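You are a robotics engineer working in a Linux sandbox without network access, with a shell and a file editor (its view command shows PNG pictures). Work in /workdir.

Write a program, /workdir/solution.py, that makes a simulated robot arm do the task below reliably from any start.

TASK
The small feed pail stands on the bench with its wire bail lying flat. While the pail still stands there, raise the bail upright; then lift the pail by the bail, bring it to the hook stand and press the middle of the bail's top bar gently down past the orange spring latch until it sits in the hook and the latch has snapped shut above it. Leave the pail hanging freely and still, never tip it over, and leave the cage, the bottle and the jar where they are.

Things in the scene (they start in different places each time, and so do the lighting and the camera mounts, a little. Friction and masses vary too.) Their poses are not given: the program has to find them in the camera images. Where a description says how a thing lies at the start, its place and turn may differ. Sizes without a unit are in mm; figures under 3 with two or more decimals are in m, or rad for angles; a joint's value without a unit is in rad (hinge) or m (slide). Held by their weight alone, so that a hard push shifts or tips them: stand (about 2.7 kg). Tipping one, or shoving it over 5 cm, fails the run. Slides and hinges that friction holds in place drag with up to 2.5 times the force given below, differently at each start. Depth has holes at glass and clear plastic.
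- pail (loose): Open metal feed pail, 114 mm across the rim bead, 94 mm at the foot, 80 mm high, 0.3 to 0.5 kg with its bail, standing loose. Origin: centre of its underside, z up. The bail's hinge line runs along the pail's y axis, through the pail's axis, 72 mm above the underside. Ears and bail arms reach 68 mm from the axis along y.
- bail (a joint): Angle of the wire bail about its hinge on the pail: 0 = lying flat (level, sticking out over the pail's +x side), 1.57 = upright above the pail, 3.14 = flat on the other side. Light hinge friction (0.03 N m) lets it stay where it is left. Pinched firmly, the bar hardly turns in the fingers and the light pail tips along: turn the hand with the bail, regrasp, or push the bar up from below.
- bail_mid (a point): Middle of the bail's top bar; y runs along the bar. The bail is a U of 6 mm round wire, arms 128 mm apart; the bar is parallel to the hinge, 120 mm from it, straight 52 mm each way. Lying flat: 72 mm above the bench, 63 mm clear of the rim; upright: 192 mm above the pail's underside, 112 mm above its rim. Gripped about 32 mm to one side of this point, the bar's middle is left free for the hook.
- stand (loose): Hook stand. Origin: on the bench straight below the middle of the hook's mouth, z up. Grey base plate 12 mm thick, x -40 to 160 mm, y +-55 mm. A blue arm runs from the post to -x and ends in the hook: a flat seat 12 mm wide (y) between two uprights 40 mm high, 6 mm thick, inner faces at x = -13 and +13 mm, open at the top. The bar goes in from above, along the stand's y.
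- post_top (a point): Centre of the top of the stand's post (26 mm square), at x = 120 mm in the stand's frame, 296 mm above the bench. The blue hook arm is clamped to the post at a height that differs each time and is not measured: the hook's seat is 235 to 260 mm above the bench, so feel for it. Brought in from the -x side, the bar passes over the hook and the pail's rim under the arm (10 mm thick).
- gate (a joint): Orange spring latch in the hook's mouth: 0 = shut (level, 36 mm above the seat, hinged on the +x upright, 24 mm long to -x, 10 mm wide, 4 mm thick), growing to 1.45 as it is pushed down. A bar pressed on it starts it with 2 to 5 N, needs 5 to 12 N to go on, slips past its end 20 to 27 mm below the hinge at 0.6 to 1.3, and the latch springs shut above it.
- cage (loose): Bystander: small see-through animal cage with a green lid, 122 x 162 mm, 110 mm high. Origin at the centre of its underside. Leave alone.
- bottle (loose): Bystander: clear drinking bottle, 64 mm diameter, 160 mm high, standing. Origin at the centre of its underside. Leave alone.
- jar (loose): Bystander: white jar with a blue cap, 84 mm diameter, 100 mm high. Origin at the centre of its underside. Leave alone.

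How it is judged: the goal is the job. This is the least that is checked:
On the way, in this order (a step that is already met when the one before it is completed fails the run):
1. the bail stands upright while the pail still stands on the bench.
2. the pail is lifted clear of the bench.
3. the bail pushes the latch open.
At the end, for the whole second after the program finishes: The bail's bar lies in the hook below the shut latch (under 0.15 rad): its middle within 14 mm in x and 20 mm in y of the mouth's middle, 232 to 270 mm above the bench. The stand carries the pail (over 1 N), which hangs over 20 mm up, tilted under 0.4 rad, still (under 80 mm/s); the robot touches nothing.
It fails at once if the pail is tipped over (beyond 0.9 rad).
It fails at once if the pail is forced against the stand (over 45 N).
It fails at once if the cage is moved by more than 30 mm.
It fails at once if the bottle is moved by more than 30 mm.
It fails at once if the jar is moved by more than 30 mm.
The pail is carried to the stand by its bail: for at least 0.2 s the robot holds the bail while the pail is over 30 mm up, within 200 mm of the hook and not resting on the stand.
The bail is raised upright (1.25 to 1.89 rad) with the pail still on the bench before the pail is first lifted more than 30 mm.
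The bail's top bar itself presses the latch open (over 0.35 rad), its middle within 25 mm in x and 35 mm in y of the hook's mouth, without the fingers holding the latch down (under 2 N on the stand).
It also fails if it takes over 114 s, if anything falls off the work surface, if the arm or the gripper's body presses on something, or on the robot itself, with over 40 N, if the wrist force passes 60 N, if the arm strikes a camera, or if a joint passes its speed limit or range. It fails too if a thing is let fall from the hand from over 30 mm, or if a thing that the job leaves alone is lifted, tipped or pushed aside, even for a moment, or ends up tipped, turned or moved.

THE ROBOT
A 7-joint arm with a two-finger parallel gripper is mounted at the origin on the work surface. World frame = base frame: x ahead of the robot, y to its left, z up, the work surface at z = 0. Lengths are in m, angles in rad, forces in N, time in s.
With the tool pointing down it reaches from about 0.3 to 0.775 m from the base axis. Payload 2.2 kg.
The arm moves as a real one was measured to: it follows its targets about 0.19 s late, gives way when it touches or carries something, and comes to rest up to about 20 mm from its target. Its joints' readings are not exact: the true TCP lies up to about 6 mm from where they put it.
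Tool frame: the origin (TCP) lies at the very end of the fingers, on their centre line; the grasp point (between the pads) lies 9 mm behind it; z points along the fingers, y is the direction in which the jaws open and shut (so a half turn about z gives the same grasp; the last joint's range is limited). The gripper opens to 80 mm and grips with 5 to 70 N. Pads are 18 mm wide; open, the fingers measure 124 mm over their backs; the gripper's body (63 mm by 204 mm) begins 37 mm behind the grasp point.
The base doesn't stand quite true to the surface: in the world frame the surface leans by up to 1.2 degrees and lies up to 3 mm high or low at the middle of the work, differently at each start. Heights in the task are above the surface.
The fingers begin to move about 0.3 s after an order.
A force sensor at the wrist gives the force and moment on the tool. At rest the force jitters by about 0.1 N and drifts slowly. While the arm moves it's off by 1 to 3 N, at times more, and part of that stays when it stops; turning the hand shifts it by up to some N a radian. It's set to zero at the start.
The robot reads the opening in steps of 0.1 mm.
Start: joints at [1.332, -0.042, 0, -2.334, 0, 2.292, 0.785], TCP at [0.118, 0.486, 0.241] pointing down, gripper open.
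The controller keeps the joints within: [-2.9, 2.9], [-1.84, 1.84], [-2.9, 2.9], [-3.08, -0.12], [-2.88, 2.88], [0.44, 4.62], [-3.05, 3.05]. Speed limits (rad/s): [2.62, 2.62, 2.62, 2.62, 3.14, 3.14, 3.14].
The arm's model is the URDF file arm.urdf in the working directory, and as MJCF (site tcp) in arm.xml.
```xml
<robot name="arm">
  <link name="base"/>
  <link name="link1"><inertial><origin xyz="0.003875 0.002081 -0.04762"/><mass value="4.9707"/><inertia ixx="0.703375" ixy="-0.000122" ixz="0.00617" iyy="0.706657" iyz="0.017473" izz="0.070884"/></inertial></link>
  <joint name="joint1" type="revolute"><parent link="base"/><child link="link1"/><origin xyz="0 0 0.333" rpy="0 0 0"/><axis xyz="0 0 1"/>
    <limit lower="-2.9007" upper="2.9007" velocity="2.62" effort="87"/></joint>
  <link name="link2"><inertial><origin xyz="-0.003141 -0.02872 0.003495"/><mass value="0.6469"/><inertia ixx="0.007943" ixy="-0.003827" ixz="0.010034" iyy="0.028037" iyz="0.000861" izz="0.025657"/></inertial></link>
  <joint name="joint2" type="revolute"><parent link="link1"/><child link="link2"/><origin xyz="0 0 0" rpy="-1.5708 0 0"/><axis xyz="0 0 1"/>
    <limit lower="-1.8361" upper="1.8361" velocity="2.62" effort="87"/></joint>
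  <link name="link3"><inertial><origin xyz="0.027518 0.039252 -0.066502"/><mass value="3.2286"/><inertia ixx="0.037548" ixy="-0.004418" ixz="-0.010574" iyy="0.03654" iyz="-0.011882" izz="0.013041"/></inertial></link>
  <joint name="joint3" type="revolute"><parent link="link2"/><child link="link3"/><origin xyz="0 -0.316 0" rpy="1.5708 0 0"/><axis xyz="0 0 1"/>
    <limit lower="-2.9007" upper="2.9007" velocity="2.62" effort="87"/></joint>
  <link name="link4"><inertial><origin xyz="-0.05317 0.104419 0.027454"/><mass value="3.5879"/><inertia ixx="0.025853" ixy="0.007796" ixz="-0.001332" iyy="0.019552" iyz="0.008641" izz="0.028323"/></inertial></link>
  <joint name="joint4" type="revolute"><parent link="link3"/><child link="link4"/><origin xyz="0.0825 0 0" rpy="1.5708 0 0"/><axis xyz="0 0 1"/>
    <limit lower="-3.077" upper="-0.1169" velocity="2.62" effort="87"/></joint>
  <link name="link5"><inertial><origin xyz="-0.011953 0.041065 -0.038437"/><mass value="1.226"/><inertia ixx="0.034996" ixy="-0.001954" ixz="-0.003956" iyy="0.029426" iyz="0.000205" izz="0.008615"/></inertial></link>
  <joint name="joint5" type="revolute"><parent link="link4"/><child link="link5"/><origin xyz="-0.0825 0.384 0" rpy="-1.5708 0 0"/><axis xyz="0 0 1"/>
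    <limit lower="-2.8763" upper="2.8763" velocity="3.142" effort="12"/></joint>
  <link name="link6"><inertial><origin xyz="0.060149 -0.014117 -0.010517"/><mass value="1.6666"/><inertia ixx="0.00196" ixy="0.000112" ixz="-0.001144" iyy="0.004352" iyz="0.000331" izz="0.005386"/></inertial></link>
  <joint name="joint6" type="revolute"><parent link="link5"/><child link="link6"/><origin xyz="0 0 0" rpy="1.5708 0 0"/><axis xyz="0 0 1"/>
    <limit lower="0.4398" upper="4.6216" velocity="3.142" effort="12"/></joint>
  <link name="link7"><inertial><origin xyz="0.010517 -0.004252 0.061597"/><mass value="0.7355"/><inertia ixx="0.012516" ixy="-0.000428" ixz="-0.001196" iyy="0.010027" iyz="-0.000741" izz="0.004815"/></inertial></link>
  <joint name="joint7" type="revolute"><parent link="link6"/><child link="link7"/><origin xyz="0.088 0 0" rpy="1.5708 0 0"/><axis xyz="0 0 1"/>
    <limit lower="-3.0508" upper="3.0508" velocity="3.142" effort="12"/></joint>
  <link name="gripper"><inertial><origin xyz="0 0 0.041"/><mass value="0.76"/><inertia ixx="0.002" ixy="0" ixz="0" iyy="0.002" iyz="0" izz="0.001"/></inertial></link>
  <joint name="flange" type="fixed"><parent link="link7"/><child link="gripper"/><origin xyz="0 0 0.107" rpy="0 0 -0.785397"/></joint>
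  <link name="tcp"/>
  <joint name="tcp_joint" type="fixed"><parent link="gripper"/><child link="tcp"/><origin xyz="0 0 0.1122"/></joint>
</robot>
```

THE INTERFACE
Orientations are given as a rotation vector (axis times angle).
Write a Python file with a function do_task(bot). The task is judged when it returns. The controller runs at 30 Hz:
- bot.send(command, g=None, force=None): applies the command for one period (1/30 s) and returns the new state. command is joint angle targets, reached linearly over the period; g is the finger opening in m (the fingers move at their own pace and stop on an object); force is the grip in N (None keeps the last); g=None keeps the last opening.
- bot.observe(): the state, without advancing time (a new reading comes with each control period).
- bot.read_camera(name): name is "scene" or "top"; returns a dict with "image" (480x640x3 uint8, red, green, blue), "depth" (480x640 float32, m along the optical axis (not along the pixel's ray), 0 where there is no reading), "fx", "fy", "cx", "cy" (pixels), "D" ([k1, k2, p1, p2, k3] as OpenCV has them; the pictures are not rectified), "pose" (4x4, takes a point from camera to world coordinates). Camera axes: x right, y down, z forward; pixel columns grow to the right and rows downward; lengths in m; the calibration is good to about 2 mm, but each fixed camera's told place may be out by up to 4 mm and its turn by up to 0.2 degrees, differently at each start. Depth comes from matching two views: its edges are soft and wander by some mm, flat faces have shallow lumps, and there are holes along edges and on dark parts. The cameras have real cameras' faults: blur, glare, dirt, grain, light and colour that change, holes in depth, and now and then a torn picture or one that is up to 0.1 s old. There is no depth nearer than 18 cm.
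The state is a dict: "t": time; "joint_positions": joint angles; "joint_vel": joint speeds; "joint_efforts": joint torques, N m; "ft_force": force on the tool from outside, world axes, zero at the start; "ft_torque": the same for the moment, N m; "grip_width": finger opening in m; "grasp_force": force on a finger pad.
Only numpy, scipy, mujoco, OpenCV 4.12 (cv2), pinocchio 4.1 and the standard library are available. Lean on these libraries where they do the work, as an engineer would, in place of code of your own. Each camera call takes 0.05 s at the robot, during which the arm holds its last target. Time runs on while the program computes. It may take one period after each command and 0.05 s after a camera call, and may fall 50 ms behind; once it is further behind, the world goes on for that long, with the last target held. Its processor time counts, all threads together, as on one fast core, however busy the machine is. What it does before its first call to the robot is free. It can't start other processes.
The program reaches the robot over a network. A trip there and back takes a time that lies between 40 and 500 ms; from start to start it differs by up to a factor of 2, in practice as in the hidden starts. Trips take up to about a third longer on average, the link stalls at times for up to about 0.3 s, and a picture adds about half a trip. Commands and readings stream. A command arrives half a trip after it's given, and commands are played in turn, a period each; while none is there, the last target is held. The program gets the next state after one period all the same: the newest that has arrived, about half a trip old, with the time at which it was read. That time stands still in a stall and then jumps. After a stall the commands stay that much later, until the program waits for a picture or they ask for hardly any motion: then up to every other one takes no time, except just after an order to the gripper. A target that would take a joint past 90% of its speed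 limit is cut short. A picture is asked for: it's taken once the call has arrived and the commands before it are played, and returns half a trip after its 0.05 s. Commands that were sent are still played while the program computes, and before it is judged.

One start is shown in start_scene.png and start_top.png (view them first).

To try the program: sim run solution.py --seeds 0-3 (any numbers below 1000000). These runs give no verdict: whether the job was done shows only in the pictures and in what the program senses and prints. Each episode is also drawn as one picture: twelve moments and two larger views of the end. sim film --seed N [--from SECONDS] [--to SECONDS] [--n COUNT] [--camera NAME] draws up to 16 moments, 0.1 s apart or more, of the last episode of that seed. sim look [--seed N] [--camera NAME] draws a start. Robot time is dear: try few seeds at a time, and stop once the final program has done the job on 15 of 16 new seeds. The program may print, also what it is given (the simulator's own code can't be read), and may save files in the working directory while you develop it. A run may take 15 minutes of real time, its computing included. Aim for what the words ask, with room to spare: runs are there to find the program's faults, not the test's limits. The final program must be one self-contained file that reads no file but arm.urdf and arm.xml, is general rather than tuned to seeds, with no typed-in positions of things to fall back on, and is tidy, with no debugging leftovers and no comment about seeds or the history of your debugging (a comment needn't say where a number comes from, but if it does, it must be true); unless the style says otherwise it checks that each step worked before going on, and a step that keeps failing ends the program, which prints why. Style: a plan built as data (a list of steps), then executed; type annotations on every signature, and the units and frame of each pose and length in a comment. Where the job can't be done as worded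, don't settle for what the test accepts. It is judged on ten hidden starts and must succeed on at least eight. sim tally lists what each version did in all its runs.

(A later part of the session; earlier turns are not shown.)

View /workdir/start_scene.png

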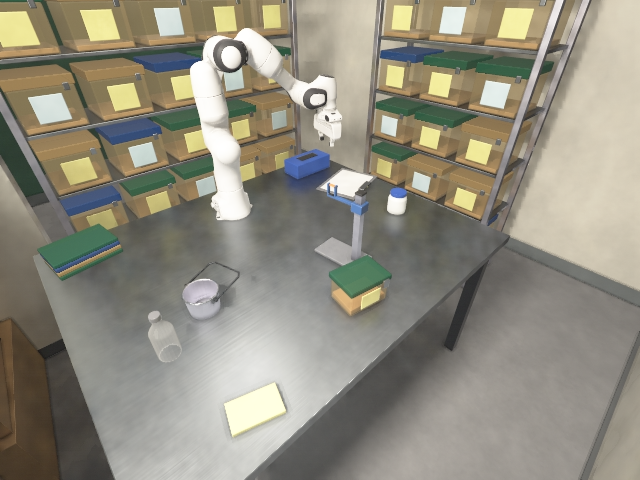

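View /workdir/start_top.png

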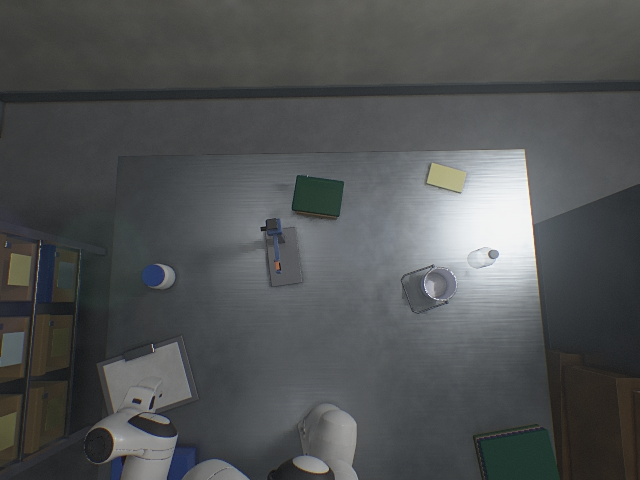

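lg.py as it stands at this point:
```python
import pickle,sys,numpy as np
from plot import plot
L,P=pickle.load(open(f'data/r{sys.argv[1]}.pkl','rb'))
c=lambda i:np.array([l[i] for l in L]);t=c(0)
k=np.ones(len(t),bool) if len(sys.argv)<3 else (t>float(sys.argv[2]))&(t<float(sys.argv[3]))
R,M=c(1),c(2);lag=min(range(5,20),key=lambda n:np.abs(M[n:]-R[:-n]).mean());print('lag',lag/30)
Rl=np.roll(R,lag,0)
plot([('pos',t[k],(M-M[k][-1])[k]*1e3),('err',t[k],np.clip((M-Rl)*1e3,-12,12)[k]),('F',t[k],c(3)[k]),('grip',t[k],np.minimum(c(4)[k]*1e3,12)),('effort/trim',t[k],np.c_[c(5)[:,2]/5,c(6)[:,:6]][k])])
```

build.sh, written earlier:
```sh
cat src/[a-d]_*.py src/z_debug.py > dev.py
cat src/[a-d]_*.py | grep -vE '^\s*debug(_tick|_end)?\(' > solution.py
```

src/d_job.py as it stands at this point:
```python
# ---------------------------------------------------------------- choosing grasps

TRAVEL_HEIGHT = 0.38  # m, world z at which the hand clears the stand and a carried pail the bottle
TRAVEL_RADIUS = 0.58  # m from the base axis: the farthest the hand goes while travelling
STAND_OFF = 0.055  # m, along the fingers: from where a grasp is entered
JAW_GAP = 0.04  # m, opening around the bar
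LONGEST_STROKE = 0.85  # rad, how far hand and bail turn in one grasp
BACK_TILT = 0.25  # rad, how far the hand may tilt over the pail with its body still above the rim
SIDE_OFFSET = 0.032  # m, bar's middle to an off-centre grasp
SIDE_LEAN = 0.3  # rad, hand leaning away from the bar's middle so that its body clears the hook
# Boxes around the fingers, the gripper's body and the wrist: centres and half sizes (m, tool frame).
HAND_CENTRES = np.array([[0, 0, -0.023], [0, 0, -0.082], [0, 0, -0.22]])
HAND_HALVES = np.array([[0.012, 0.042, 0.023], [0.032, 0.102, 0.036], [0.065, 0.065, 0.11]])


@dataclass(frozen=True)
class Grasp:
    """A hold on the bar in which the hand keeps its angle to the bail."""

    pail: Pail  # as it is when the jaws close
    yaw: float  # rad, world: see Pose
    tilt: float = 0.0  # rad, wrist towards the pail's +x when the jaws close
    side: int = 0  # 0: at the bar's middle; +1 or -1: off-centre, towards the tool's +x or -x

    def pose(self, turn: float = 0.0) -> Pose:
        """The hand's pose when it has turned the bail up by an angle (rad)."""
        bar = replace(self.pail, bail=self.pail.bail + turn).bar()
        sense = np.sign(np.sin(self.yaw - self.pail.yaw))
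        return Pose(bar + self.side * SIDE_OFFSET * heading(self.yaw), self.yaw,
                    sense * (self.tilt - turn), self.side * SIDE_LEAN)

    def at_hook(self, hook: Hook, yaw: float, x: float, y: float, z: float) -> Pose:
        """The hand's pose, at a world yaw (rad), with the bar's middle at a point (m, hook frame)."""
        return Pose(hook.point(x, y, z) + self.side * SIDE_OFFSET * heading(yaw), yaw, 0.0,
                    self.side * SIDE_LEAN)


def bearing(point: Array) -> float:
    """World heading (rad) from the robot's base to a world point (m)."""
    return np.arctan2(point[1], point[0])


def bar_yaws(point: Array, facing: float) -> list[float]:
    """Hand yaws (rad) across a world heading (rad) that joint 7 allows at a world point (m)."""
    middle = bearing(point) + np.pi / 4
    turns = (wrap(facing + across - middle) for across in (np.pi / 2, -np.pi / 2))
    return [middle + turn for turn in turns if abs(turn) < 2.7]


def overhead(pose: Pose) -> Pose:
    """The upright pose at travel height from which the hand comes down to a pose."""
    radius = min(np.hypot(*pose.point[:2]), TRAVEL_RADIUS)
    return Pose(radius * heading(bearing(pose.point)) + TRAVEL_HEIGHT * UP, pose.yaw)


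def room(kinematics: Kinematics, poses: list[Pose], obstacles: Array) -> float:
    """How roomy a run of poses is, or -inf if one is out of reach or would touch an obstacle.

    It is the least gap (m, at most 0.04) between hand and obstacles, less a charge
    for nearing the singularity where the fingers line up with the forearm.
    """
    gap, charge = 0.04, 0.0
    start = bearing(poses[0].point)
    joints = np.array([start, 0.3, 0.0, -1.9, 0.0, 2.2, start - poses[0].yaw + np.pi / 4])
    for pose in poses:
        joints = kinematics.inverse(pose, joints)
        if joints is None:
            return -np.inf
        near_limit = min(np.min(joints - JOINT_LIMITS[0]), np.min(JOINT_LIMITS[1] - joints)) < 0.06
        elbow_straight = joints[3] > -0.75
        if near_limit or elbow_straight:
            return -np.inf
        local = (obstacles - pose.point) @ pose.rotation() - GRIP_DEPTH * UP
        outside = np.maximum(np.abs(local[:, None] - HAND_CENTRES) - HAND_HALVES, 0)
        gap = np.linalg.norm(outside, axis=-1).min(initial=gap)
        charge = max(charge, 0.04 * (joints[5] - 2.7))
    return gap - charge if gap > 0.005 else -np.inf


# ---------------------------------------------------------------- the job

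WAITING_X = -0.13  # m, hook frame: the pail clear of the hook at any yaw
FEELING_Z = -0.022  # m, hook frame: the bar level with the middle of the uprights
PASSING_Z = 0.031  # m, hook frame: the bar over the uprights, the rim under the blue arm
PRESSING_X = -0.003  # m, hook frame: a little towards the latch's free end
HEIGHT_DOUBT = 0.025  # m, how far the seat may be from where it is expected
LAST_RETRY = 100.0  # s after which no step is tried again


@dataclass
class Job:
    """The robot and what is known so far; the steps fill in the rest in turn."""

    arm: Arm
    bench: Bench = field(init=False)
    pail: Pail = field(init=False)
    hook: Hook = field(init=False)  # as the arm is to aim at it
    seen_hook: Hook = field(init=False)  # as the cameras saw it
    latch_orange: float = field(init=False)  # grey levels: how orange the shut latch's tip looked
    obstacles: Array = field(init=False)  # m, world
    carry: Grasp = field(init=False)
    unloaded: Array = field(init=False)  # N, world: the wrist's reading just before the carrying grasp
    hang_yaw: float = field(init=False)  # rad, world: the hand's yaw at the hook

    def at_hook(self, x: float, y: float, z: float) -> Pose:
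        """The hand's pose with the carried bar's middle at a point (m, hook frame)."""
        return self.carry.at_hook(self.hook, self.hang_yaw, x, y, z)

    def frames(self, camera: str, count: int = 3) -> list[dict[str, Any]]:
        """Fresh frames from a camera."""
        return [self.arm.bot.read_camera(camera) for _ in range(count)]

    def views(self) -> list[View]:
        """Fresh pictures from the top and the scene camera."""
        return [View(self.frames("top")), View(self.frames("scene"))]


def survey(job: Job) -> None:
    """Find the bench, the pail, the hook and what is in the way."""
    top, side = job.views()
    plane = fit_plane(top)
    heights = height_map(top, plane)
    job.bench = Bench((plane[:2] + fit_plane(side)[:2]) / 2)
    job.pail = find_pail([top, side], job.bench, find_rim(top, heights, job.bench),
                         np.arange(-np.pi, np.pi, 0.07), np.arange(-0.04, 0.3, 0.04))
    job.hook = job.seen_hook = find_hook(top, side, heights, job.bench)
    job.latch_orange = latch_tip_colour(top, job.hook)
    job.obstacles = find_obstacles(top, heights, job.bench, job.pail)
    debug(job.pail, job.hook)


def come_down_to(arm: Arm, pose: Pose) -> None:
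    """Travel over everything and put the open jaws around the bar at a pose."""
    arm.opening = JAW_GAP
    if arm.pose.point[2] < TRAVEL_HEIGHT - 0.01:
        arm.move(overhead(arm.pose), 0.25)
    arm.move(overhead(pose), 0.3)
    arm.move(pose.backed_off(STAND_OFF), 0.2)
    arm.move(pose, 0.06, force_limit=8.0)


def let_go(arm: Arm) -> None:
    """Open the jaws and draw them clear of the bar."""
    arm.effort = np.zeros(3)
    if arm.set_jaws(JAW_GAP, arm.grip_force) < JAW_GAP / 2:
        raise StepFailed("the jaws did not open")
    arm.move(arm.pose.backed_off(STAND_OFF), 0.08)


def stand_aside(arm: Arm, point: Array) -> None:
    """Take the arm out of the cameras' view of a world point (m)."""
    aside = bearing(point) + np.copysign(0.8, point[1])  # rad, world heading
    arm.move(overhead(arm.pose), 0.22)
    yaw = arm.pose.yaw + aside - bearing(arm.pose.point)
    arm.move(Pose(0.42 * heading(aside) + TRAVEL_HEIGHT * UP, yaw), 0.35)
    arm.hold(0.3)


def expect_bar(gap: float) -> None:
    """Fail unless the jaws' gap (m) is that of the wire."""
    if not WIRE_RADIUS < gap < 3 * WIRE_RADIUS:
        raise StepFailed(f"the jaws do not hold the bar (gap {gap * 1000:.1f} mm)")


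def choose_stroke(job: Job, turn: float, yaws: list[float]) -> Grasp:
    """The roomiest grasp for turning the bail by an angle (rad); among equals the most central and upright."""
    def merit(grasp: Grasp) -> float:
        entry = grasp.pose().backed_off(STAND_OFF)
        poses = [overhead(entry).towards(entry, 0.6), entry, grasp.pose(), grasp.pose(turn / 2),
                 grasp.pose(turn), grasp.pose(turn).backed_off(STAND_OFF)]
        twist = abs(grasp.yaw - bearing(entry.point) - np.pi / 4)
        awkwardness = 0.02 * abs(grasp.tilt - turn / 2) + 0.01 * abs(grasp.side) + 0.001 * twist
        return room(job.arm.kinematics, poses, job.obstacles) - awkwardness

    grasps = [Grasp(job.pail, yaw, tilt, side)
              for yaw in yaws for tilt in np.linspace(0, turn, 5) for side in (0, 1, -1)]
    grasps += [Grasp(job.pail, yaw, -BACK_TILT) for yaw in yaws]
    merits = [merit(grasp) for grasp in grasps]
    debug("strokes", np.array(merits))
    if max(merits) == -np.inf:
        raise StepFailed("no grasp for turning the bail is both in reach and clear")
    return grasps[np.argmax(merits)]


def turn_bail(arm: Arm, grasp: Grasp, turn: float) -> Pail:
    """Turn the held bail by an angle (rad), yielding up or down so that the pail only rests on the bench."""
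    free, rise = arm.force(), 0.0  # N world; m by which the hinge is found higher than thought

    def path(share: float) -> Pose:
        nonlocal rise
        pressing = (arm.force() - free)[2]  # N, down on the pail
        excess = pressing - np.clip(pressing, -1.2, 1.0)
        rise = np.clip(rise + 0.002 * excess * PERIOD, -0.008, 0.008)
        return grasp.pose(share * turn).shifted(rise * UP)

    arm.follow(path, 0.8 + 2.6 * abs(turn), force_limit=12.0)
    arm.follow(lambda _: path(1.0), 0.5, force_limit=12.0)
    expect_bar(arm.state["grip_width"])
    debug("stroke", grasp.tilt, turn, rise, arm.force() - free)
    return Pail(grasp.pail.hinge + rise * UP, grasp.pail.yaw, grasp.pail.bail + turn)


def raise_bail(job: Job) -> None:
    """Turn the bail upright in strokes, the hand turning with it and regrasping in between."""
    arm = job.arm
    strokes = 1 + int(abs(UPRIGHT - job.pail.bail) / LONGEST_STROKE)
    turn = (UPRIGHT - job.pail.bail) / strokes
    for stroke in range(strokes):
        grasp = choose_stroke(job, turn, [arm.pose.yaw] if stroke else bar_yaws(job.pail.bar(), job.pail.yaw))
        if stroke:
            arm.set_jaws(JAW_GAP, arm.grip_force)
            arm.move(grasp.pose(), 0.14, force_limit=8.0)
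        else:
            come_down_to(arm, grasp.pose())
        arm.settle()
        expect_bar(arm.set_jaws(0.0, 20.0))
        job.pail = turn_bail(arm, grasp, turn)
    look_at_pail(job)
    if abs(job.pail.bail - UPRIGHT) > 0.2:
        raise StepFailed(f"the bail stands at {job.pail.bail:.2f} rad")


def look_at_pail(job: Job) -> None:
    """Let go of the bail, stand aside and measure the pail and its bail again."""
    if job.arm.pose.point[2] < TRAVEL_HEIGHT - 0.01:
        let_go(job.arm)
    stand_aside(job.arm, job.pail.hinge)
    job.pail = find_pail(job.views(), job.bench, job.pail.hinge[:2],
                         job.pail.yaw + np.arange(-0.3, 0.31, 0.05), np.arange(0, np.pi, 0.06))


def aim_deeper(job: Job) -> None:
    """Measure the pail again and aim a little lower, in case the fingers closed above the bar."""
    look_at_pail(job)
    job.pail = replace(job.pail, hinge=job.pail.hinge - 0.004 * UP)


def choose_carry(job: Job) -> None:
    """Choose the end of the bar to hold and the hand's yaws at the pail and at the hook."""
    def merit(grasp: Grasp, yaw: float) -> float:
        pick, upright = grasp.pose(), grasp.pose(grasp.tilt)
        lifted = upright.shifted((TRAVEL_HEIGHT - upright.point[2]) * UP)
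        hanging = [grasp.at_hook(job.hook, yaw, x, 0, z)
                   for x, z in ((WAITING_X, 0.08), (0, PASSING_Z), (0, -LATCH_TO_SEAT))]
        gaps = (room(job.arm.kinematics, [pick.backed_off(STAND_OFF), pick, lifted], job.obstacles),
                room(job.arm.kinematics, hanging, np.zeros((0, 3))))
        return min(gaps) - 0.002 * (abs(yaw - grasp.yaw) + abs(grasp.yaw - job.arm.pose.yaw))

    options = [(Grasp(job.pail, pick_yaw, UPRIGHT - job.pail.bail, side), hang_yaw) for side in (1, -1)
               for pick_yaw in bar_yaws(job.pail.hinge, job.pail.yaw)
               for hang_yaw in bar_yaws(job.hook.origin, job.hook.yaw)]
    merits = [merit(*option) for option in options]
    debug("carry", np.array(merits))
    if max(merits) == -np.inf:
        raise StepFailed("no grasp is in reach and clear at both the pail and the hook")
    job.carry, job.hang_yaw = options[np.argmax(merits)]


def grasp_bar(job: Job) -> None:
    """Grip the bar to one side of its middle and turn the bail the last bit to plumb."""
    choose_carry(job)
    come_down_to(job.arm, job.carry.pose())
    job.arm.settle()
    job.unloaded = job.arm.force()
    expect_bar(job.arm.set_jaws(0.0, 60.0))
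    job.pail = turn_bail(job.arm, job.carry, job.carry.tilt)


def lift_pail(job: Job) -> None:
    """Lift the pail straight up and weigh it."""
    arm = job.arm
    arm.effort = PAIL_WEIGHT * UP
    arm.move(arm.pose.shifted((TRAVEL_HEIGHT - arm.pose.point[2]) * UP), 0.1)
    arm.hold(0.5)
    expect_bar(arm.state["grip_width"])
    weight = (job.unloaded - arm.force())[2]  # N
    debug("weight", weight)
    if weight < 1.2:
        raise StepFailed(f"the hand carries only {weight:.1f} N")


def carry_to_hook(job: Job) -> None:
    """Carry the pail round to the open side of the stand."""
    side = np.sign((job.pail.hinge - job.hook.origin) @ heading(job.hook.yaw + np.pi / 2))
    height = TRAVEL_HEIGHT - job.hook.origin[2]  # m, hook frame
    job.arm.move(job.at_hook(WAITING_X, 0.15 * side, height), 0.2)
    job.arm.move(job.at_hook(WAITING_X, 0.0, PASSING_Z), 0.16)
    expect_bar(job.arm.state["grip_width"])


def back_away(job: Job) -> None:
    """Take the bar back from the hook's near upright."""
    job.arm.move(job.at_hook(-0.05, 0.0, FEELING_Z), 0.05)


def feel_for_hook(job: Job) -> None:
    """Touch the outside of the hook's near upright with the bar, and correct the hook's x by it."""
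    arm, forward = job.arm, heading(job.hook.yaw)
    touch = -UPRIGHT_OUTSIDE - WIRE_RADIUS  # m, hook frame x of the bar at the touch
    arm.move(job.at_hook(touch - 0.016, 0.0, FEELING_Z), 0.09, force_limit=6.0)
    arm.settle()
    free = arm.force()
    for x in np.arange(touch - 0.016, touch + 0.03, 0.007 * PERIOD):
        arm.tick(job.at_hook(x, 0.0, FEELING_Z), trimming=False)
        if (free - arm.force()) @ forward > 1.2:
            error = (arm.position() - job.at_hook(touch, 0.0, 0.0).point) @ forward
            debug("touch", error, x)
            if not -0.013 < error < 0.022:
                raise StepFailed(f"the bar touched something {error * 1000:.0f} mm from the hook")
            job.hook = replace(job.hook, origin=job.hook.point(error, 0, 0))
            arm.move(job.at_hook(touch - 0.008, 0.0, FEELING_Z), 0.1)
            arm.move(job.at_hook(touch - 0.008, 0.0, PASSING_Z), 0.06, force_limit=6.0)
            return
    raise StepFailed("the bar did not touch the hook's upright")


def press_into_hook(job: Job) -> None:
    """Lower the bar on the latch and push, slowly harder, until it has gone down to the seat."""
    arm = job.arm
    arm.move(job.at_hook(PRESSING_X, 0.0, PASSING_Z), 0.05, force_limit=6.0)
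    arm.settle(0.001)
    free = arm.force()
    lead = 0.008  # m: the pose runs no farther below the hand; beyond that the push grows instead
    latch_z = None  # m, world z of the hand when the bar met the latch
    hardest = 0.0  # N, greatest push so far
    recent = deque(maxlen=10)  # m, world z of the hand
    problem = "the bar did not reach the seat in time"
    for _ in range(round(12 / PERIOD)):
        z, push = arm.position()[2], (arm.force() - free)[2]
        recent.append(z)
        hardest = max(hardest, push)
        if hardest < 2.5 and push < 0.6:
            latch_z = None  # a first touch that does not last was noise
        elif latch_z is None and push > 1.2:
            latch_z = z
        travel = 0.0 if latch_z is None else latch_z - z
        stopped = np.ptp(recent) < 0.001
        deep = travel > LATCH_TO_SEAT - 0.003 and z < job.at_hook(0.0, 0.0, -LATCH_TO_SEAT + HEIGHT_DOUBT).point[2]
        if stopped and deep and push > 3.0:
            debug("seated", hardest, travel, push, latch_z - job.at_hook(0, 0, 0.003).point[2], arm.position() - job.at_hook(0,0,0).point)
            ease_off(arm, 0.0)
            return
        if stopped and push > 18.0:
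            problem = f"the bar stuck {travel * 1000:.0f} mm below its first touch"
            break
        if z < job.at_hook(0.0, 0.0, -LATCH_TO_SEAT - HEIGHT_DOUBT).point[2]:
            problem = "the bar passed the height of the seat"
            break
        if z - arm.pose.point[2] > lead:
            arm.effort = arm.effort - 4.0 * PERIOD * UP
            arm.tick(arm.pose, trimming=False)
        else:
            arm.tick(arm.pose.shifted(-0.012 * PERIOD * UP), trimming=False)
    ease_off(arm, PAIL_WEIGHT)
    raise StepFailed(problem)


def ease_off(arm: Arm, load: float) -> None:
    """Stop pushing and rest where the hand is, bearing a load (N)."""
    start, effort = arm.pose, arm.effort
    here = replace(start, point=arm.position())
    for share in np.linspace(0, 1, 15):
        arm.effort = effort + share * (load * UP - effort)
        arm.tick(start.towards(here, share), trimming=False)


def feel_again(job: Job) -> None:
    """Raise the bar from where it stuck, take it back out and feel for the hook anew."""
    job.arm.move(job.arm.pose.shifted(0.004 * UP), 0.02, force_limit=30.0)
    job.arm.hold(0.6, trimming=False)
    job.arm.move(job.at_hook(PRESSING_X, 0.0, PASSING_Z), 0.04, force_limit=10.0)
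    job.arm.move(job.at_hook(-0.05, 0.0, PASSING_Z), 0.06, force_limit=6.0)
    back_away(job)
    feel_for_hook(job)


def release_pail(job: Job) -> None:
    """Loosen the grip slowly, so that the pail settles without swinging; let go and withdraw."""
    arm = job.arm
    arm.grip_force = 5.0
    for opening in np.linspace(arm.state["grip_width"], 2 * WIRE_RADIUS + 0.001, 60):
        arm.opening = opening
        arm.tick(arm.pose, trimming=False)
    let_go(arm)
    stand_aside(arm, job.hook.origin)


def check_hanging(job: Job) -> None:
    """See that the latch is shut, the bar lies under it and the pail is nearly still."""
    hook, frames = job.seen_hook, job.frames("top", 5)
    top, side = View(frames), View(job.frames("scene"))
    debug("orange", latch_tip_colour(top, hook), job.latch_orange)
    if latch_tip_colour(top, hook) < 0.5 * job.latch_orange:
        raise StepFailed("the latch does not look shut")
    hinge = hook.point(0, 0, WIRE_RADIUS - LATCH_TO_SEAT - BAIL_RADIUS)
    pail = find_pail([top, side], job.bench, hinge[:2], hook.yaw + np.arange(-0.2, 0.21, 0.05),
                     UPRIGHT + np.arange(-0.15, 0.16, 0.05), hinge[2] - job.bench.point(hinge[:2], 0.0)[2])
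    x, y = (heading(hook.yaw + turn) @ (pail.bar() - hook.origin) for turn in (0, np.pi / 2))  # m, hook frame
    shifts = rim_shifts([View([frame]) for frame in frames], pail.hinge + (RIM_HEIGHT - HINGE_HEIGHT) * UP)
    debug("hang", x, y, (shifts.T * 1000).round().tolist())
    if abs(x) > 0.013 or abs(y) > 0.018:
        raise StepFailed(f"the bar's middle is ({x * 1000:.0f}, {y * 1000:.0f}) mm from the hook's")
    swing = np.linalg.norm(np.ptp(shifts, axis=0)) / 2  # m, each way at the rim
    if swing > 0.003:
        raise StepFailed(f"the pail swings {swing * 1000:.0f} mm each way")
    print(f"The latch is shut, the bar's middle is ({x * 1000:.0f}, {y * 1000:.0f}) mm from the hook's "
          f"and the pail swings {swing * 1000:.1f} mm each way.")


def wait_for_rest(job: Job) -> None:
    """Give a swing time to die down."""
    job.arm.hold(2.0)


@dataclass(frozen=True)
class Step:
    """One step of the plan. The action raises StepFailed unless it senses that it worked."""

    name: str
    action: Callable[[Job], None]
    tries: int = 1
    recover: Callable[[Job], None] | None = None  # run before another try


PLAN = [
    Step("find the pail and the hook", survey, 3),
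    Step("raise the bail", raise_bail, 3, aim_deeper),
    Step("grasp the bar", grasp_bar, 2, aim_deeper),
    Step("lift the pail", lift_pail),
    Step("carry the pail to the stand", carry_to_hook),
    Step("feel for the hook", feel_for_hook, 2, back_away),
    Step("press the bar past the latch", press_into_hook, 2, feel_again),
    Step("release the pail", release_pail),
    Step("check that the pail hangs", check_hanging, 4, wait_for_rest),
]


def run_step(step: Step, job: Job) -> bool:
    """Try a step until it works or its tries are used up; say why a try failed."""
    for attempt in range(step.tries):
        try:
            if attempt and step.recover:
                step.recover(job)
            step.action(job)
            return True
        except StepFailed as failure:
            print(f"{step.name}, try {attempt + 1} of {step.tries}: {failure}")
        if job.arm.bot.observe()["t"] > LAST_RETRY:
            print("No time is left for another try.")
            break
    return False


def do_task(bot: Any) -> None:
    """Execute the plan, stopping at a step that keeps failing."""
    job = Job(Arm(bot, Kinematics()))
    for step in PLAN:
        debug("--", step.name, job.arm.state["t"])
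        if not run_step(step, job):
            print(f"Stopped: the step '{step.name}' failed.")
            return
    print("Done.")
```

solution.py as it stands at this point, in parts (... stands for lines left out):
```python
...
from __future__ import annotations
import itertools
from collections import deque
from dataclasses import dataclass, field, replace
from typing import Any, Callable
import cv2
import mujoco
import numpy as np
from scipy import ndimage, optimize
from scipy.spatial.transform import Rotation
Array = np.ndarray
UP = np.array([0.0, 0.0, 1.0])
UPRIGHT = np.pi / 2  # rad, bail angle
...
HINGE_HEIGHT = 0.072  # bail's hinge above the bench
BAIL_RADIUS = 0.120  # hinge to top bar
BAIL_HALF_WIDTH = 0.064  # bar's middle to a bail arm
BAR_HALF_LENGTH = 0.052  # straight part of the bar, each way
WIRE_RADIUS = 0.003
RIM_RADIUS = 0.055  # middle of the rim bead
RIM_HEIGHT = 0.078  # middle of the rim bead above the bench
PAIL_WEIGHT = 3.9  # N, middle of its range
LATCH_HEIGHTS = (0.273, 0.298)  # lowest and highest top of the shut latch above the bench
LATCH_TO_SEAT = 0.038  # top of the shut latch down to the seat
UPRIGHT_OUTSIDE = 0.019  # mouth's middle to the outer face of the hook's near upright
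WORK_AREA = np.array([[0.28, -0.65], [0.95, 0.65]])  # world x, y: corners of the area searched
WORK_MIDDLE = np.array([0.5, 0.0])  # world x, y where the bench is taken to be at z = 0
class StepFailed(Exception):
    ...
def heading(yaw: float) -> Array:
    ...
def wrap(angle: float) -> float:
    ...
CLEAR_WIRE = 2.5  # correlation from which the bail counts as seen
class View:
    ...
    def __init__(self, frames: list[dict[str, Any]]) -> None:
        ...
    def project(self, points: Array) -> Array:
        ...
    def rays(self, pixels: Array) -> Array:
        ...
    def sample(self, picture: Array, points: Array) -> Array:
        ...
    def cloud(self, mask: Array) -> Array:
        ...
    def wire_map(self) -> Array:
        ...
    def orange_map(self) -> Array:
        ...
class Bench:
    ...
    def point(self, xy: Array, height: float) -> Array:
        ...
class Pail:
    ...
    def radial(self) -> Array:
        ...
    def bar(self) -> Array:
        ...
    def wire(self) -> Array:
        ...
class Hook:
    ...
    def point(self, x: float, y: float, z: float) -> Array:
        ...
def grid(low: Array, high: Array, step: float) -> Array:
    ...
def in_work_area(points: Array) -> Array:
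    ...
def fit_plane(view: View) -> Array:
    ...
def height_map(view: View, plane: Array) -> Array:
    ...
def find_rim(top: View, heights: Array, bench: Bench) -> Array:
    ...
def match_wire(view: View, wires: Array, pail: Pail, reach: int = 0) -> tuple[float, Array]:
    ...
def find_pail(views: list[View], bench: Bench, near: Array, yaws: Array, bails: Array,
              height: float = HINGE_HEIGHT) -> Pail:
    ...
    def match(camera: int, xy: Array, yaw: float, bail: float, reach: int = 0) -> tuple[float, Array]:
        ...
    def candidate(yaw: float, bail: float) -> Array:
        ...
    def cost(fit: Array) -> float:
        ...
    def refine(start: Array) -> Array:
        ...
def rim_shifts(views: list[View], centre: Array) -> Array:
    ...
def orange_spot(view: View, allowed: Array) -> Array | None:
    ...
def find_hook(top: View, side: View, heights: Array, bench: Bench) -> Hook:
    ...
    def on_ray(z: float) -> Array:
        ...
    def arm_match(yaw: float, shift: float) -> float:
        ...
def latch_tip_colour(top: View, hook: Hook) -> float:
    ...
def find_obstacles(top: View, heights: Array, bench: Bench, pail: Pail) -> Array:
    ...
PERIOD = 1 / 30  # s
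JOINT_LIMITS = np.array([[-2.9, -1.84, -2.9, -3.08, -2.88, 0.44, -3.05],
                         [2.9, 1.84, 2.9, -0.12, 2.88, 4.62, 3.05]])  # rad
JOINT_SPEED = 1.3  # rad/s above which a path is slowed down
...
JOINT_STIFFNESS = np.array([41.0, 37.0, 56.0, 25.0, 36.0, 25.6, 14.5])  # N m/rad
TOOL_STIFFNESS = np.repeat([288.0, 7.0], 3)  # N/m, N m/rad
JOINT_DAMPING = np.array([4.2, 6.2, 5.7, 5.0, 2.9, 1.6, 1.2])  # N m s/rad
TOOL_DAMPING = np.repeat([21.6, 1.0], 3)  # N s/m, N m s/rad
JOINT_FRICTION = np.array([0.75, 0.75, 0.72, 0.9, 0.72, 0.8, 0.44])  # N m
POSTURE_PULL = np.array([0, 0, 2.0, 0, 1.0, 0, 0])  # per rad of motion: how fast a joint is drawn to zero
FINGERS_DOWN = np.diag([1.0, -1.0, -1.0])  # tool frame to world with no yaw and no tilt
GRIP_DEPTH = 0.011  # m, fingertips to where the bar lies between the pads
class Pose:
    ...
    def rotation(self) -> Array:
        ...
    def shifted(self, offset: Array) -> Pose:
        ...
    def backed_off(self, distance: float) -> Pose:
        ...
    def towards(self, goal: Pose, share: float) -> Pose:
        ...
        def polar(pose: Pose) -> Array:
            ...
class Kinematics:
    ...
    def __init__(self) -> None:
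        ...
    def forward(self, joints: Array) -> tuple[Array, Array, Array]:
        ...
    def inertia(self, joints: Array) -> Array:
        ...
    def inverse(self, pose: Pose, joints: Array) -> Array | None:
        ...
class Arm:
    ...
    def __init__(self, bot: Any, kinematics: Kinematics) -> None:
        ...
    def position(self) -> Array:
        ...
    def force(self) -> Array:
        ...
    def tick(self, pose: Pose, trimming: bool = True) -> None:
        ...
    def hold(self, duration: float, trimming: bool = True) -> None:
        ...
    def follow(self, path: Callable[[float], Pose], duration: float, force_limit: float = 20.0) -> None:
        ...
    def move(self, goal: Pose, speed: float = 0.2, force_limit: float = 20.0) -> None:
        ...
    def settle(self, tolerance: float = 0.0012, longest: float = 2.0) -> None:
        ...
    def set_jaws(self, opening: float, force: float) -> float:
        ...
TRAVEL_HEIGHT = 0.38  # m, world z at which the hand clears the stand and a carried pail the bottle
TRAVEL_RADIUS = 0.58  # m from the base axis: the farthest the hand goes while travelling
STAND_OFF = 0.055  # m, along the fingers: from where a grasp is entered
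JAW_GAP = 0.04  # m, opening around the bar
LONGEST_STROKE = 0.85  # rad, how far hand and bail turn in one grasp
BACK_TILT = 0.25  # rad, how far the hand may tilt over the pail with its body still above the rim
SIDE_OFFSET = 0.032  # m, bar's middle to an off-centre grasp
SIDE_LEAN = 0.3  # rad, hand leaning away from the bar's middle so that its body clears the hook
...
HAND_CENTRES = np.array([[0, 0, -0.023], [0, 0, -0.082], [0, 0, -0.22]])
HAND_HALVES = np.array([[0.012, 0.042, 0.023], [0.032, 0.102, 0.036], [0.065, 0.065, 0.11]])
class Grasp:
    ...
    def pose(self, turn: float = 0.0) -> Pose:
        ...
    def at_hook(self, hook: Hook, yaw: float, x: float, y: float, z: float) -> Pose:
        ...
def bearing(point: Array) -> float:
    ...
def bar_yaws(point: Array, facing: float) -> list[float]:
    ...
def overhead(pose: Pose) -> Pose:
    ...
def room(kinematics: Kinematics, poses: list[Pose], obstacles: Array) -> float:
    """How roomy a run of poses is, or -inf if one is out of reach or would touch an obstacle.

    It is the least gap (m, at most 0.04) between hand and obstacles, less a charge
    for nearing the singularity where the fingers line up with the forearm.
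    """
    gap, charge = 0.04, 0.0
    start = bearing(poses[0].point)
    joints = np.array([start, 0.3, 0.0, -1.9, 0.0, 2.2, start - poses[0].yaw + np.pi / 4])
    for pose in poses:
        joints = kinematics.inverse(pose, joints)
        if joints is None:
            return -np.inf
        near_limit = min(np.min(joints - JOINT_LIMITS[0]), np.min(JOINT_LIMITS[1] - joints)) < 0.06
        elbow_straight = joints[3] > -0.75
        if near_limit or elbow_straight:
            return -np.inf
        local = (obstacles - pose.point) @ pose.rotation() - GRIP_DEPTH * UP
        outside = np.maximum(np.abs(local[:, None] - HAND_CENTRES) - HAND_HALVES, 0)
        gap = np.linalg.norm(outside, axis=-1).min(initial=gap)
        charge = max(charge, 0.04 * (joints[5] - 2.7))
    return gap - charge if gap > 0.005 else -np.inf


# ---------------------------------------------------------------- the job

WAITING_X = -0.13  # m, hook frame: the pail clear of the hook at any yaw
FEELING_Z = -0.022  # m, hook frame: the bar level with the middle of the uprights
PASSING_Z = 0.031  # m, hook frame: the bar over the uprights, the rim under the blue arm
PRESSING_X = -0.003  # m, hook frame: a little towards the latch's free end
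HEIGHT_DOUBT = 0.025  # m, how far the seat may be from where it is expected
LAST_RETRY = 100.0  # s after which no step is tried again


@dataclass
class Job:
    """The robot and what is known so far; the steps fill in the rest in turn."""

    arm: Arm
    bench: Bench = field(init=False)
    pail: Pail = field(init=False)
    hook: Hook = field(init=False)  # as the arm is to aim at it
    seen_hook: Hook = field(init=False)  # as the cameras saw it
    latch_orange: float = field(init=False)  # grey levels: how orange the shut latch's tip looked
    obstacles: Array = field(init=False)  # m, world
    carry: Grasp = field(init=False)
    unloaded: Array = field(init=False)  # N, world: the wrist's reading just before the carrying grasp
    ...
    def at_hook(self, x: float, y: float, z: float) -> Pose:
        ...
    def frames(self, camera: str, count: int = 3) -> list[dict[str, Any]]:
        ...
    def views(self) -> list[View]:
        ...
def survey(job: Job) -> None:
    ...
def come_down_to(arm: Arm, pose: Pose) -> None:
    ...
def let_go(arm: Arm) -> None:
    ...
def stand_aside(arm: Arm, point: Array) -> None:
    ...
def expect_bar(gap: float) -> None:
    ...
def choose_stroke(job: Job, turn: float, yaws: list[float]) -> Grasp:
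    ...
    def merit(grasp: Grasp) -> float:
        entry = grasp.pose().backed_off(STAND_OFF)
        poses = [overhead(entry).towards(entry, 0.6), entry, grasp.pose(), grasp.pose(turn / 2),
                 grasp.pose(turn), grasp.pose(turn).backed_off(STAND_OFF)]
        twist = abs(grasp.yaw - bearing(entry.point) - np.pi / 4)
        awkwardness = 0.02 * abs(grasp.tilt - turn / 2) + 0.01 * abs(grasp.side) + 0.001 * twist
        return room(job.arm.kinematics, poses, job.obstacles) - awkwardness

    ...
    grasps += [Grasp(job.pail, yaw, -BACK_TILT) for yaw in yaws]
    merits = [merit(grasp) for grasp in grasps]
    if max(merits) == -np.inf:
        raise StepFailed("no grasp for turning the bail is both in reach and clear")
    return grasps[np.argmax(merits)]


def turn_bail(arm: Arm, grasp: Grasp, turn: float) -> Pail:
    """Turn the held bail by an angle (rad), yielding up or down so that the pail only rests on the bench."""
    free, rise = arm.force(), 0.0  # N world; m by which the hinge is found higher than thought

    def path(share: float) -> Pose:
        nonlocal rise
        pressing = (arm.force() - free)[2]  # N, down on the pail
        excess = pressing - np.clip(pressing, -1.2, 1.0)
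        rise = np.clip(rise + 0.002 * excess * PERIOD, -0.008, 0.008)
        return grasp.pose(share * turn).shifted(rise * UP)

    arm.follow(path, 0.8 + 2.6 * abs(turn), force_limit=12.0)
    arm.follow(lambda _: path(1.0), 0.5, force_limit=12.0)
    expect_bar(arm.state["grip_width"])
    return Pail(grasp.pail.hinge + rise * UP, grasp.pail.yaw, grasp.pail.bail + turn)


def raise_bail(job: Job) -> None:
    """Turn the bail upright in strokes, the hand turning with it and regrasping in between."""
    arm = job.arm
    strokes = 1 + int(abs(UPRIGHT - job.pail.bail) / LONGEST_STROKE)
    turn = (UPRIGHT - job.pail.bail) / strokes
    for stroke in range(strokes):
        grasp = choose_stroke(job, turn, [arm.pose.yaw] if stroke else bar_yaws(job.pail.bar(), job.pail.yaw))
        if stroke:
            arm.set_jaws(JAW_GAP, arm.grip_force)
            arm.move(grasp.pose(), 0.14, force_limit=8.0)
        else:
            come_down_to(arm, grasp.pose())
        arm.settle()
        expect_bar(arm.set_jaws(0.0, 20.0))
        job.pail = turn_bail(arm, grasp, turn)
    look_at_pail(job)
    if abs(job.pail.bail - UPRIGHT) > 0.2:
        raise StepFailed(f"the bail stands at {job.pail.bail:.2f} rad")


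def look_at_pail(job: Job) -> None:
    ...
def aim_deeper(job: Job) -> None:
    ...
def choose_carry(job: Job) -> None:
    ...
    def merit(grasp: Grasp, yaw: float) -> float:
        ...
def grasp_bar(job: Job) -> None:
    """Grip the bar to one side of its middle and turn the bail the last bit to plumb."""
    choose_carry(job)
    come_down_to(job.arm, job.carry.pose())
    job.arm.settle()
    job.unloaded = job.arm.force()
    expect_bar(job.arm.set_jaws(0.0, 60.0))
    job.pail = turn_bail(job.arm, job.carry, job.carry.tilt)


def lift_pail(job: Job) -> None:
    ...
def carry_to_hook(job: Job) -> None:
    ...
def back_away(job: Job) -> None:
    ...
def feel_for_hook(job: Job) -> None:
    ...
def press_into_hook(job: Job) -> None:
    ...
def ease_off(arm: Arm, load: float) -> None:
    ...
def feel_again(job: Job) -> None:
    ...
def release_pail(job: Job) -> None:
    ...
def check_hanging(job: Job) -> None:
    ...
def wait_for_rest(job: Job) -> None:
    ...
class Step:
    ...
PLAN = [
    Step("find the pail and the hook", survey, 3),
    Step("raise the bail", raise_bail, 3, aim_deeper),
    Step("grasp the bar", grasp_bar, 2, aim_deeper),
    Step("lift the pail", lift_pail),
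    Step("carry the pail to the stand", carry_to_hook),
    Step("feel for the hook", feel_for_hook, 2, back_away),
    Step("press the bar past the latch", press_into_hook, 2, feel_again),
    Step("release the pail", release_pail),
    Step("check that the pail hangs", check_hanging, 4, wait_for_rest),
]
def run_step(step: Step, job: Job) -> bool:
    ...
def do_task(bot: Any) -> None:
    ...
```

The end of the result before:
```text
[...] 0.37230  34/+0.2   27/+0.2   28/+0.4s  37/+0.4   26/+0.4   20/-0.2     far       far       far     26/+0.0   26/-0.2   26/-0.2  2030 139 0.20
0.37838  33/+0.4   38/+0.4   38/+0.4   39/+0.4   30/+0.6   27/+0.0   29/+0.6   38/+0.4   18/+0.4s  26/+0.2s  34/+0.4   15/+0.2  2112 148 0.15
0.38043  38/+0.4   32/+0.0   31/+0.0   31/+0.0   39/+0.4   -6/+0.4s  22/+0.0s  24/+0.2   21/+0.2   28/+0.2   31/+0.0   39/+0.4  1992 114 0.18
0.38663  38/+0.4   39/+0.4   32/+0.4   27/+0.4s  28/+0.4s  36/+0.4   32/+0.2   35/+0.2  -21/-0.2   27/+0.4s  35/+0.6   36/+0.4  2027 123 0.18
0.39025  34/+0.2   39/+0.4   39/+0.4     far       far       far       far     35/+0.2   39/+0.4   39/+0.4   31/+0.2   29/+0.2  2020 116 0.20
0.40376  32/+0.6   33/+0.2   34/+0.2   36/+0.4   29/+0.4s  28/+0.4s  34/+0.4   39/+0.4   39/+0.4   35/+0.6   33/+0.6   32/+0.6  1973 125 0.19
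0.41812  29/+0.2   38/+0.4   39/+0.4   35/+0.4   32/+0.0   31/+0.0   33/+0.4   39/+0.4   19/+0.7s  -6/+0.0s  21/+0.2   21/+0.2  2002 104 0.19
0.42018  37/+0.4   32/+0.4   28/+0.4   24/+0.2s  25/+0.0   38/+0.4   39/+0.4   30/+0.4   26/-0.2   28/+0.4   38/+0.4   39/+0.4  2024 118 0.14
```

```bash
cd /workdir; sim run dev.py --seeds 103; sed 's/+ 0.01 \* abs(grasp.side)/- 0.02 * abs(grasp.side)/' dev.py > fault.py; sim run fault.py --seeds 13; python lg.py 0.37005 6 28;  sim film --seed 103 --from 8 --to 16 --n 16 --camera scene
```

View /workdir/p.png

```text
seed 103: ran (72.26 s, 1.72 s of it while the program computed)
  peaks (forces smoothed over 0.04 s; joint_speed as a share of its limit): {'wrist_N': 5.15, 'joint_speed': 0.41}
  printed:
    -- find the pail and the hook 0.0
    rim 0.903 0.2975
    pail fit [ 0.5458  0.2152  0.5417  0.2051 -0.7357 -0.0757] 9.6795 4.9291
    arm 0.1584 [0.1254 0.0005] -0.1425
    Pail(hinge=array([0.5446, 0.2122, 0.073 ]), yaw=-0.7357160247955468, bail=0.0) Hook(origin=array([ 0.4706, -0.2041,  0.2847]), yaw=0.12535444142714405)
    -- raise the bail 0.0
    strokes [   -inf    -inf    -inf    -inf    -inf    -inf    -inf    -inf    -inf    -inf    -inf    -inf    -inf    -inf    -inf -0.0002]
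    stroke -0.25 0.7854 -0.0037 [ 0.0478  0.3928 -1.9575]
    strokes [ 0.0319  0.0219  0.0001  0.0359  0.0258  0.0162  0.035   0.0244  0.018   0.0112    -inf  0.0056 -0.0028    -inf  0.002   0.0269]
    stroke 0.1963 0.7854 0.0007 [0.2916 0.9583 1.5983]
    pail fit [ 0.5283  0.2214  0.5363  0.2031 -0.7439  1.4675] 6.8702 7.5728
    -- grasp the bar 27.5917
    carry [0.0367 0.0339 0.0367 0.0339]
    stroke 0.1033 0.1033 0.0 [ 0.6286  0.2941 -0.7872]
    -- lift the pail 38.9417
    weight 3.9762
    -- carry the pail to the stand 41.6417
    -- feel for the hook 45.1083
    touch 0.003 -0.0144
    -- press the bar past the latch 52.3333
    seated 7.7093 0.0387 3.163 0.0107 [-0.0051 -0.0001 -0.025 ]
    -- release the pail 61.3667
    -- check that the pail hangs 67.7083
    orange 78.1911 75.2741
    pail fit [ 0.4652 -0.1966  0.4622 -0.2062  0.1226  1.5681] 7.1531 8.9148
    hang -0.0053 0.0054 [[0.0, 0.0, 0.0, 0.0, 0.0], [0.0, 0.0, 2.0, -1.0, 1.0]]
    The latch is shut, the bar's middle is (-5, 5) mm from the hook's and the pail swings 1.5 mm each way.
    Done.
    log 0.37005
seed 103 drawn, picture: /workdir/pics/film_35_103.png
1 run
seed 13: ran (75.66 s, 1.71 s of it while the program computed)
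  peaks (forces smoothed over 0.04 s; joint_speed as a share of its limit): {'wrist_N': 5.33, 'joint_speed': 0.42}
  printed:
    -- find the pail and the hook 0.0
    rim 0.8346 0.1864
    pail fit [ 0.6512  0.1628  0.6472  0.1612 -2.5165  0.1187] 8.9213 6.1886
    latch [ 0.5389 -0.1388  0.2982] [ 0.5372 -0.1413  0.2983] 0.272 0.297
    arm -0.3916 [-0.3905 -0.0001] -0.1299
    Pail(hinge=array([0.65  , 0.1623, 0.0712]), yaw=-2.5165384318590722, bail=0.11867371594638174) Hook(origin=array([ 0.5384, -0.14  ,  0.297 ]), yaw=-0.39050509803161504)
    -- raise the bail 0.0
    strokes [0.0308   -inf 0.0502 0.0283 0.0546 0.0437 0.0239 0.0582   -inf 0.0203 0.0546 0.0174 0.0221 0.0509 0.0037 0.0315 0.051    -inf 0.0289 0.0445 0.055  0.0246 0.0355 0.0587
     0.0209 0.0182 0.055    -inf 0.0045 0.0514   -inf   -inf]
    stroke 0.363 0.7261 0.0 [ 0.506   0.8056 -0.5666]
    strokes [  -inf   -inf   -inf   -inf 0.0525   -inf 0.0321 0.0462   -inf 0.0236 0.0344 0.0551 0.0229 0.0139 0.0514   -inf]
    stroke 0.5445 0.7261 -0.0001 [ 0.4088  0.215  -0.8542]
    pail fit [ 0.65    0.1632  0.6474  0.1606 -2.5104  1.5721] 7.538 7.1669
    -- grasp the bar 28.6167
    carry [0.0278 0.03   0.0363 0.03   0.0278 0.03   0.0363 0.03  ]
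    stroke -0.0013 -0.0013 0.0 [ 0.0958  0.0286 -0.2035]
    -- lift the pail 39.9417
    weight 3.7352
    -- carry the pail to the stand 42.6333
    -- feel for the hook 45.6667
    touch 0.0039 -0.0147
    -- press the bar past the latch 54.1083
    seated 7.4667 0.0386 3.0047 -0.0023 [-0.0052  0.0025 -0.0379]
    -- release the pail 63.7083
    -- check that the pail hangs 70.4417
    orange 45.7234 44.1357
    pail fit [ 0.5326 -0.137   0.5307 -0.1388 -0.3908  1.5595] 7.4503 9.0068
    hang -0.0054 -0.0002 [[0.0, 0.0, 0.0, 0.0, 0.0], [0.0, 0.0, 0.0, 0.0, 0.0]]
    The latch is shut, the bar's middle is (-5, -0) mm from the hook's and the pail swings 0.0 mm each way.
    Done.
    log 0.41287
seed 13 drawn, picture: /workdir/pics/film_36_13.png
1 run
lag 0.3
picture: /workdir/pics/part_2_103.png
```

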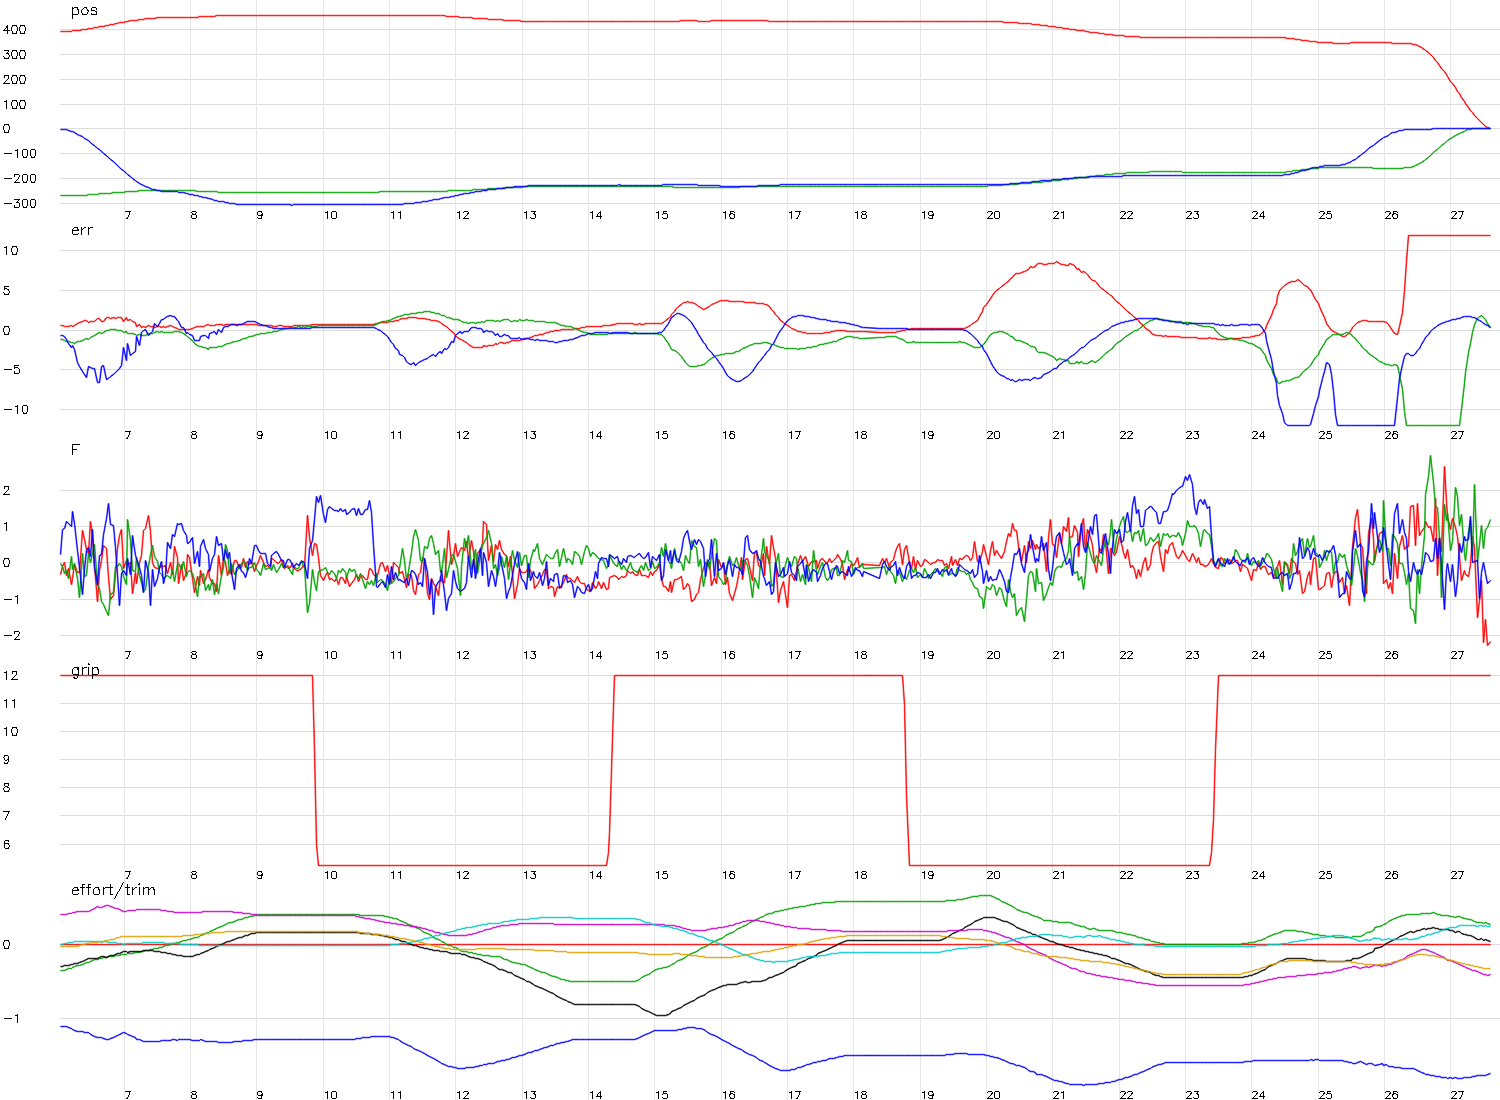

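```bash
cd /workdir; python - <<'E'
s=open('src/d_job.py').read()
s=s.replace('''def turn_bail(arm: Arm, grasp: Grasp, turn: float) -> Pail:
    """Turn the held bail by an angle (rad), yielding up or down so that the pail only rests on the bench."""
    free, rise = arm.force(), 0.0  # N world; m by which the hinge is found higher than thought
''','''def grip_and_turn(job: Job, grasp: Grasp, force: float, turn: float) -> None:
    """Close the jaws on the bar with a force (N) and turn the bail by an angle (rad).

    The hand yields up or down meanwhile, so that the pail only rests on the bench.
    """
    arm = job.arm
    arm.settle()
    job.unloaded = arm.force()
    expect_bar(arm.set_jaws(0.0, force))
    rise = 0.0  # m by which the hinge is found higher than thought
''')
s=s.replace("pressing = (arm.force() - free)[2]","pressing = (arm.force() - job.unloaded)[2]").replace("    return Pail(grasp.pail.hinge + rise","    job.pail = Pail(grasp.pail.hinge + rise").replace("rise, arm.force() - free)","rise, arm.force() - job.unloaded)")
s=s.replace('''        arm.settle()
        expect_bar(arm.set_jaws(0.0, 20.0))
        job.pail = turn_bail(arm, grasp, turn)
''','''        grip_and_turn(job, grasp, 20.0, turn)
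''')
s=s.replace('''    job.arm.settle()
    job.unloaded = job.arm.force()
    expect_bar(job.arm.set_jaws(0.0, 60.0))
    job.pail = turn_bail(job.arm, job.carry, job.carry.tilt)
''','''    grip_and_turn(job, job.carry, 60.0, job.carry.tilt)
''')
s=s.replace("just before the carrying grasp","just before the jaws last closed")
open('src/d_job.py','w').write(s)
E
sh build.sh; grep -n -i "debug\|seed\|turn_bail" solution.py; awk 'length>120' solution.py; md5sum solution.py; sim run solution.py --seeds 200-207 | grep -v drawn
```

```text
d2b2d2dfa4d4ede58896124a5ecc6d05  solution.py
seed 200: ran (73.08 s, 1.32 s of it while the program computed)
  peaks (forces smoothed over 0.04 s; joint_speed as a share of its limit): {'wrist_N': 5.31, 'joint_speed': 0.32}
  printed:
    The latch is shut, the bar's middle is (-4, -0) mm from the hook's and the pail swings 0.0 mm each way.
    Done.
seed 201: ran (71.99 s, 1.35 s of it while the program computed)
  peaks (forces smoothed over 0.04 s; joint_speed as a share of its limit): {'wrist_N': 5.23, 'joint_speed': 0.38}
  printed:
    The latch is shut, the bar's middle is (-4, -2) mm from the hook's and the pail swings 2.0 mm each way.
    Done.
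seed 202: ran (69.02 s, 1.87 s of it while the program computed)
  peaks (forces smoothed over 0.04 s; joint_speed as a share of its limit): {'wrist_N': 5.05, 'joint_speed': 0.32}
  printed:
    The latch is shut, the bar's middle is (-4, -2) mm from the hook's and the pail swings 0.5 mm each way.
    Done.
seed 203: ran (70.11 s, 1.46 s of it while the program computed)
  peaks (forces smoothed over 0.04 s; joint_speed as a share of its limit): {'wrist_N': 5.23, 'joint_speed': 0.36}
  printed:
    The latch is shut, the bar's middle is (-3, 5) mm from the hook's and the pail swings 0.0 mm each way.
    Done.
seed 204: ran (8.48 s, 1.19 s of it while the program computed)
  peaks (forces smoothed over 0.04 s; joint_speed as a share of its limit): {'wrist_N': 0.03, 'joint_speed': 0.0}
  printed:
    find the pail and the hook, try 1 of 3: no orange latch in the top picture
    find the pail and the hook, try 2 of 3: no orange latch in the top picture
    find the pail and the hook, try 3 of 3: no orange latch in the top picture
    Stopped: the step 'find the pail and the hook' failed.
seed 205: ran (74.7 s, 1.57 s of it while the program computed)
  peaks (forces smoothed over 0.04 s; joint_speed as a share of its limit): {'wrist_N': 5.22, 'joint_speed': 0.32}
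  printed:
    The latch is shut, the bar's middle is (-5, 4) mm from the hook's and the pail swings 0.5 mm each way.
    Done.
seed 206: ran (70.81 s, 1.68 s of it while the program computed)
  peaks (forces smoothed over 0.04 s; joint_speed as a share of its limit): {'wrist_N': 5.49, 'joint_speed': 0.33}
  printed:
    The latch is shut, the bar's middle is (-4, -4) mm from the hook's and the pail swings 0.0 mm each way.
    Done.
seed 207: ran (76.28 s, 1.21 s of it while the program computed)
  peaks (forces smoothed over 0.04 s; joint_speed as a share of its limit): {'wrist_N': 5.33, 'joint_speed': 0.3}
  printed:
    The latch is shut, the bar's middle is (-5, 5) mm from the hook's and the pail swings 0.5 mm each way.
    Done.
8 run
```

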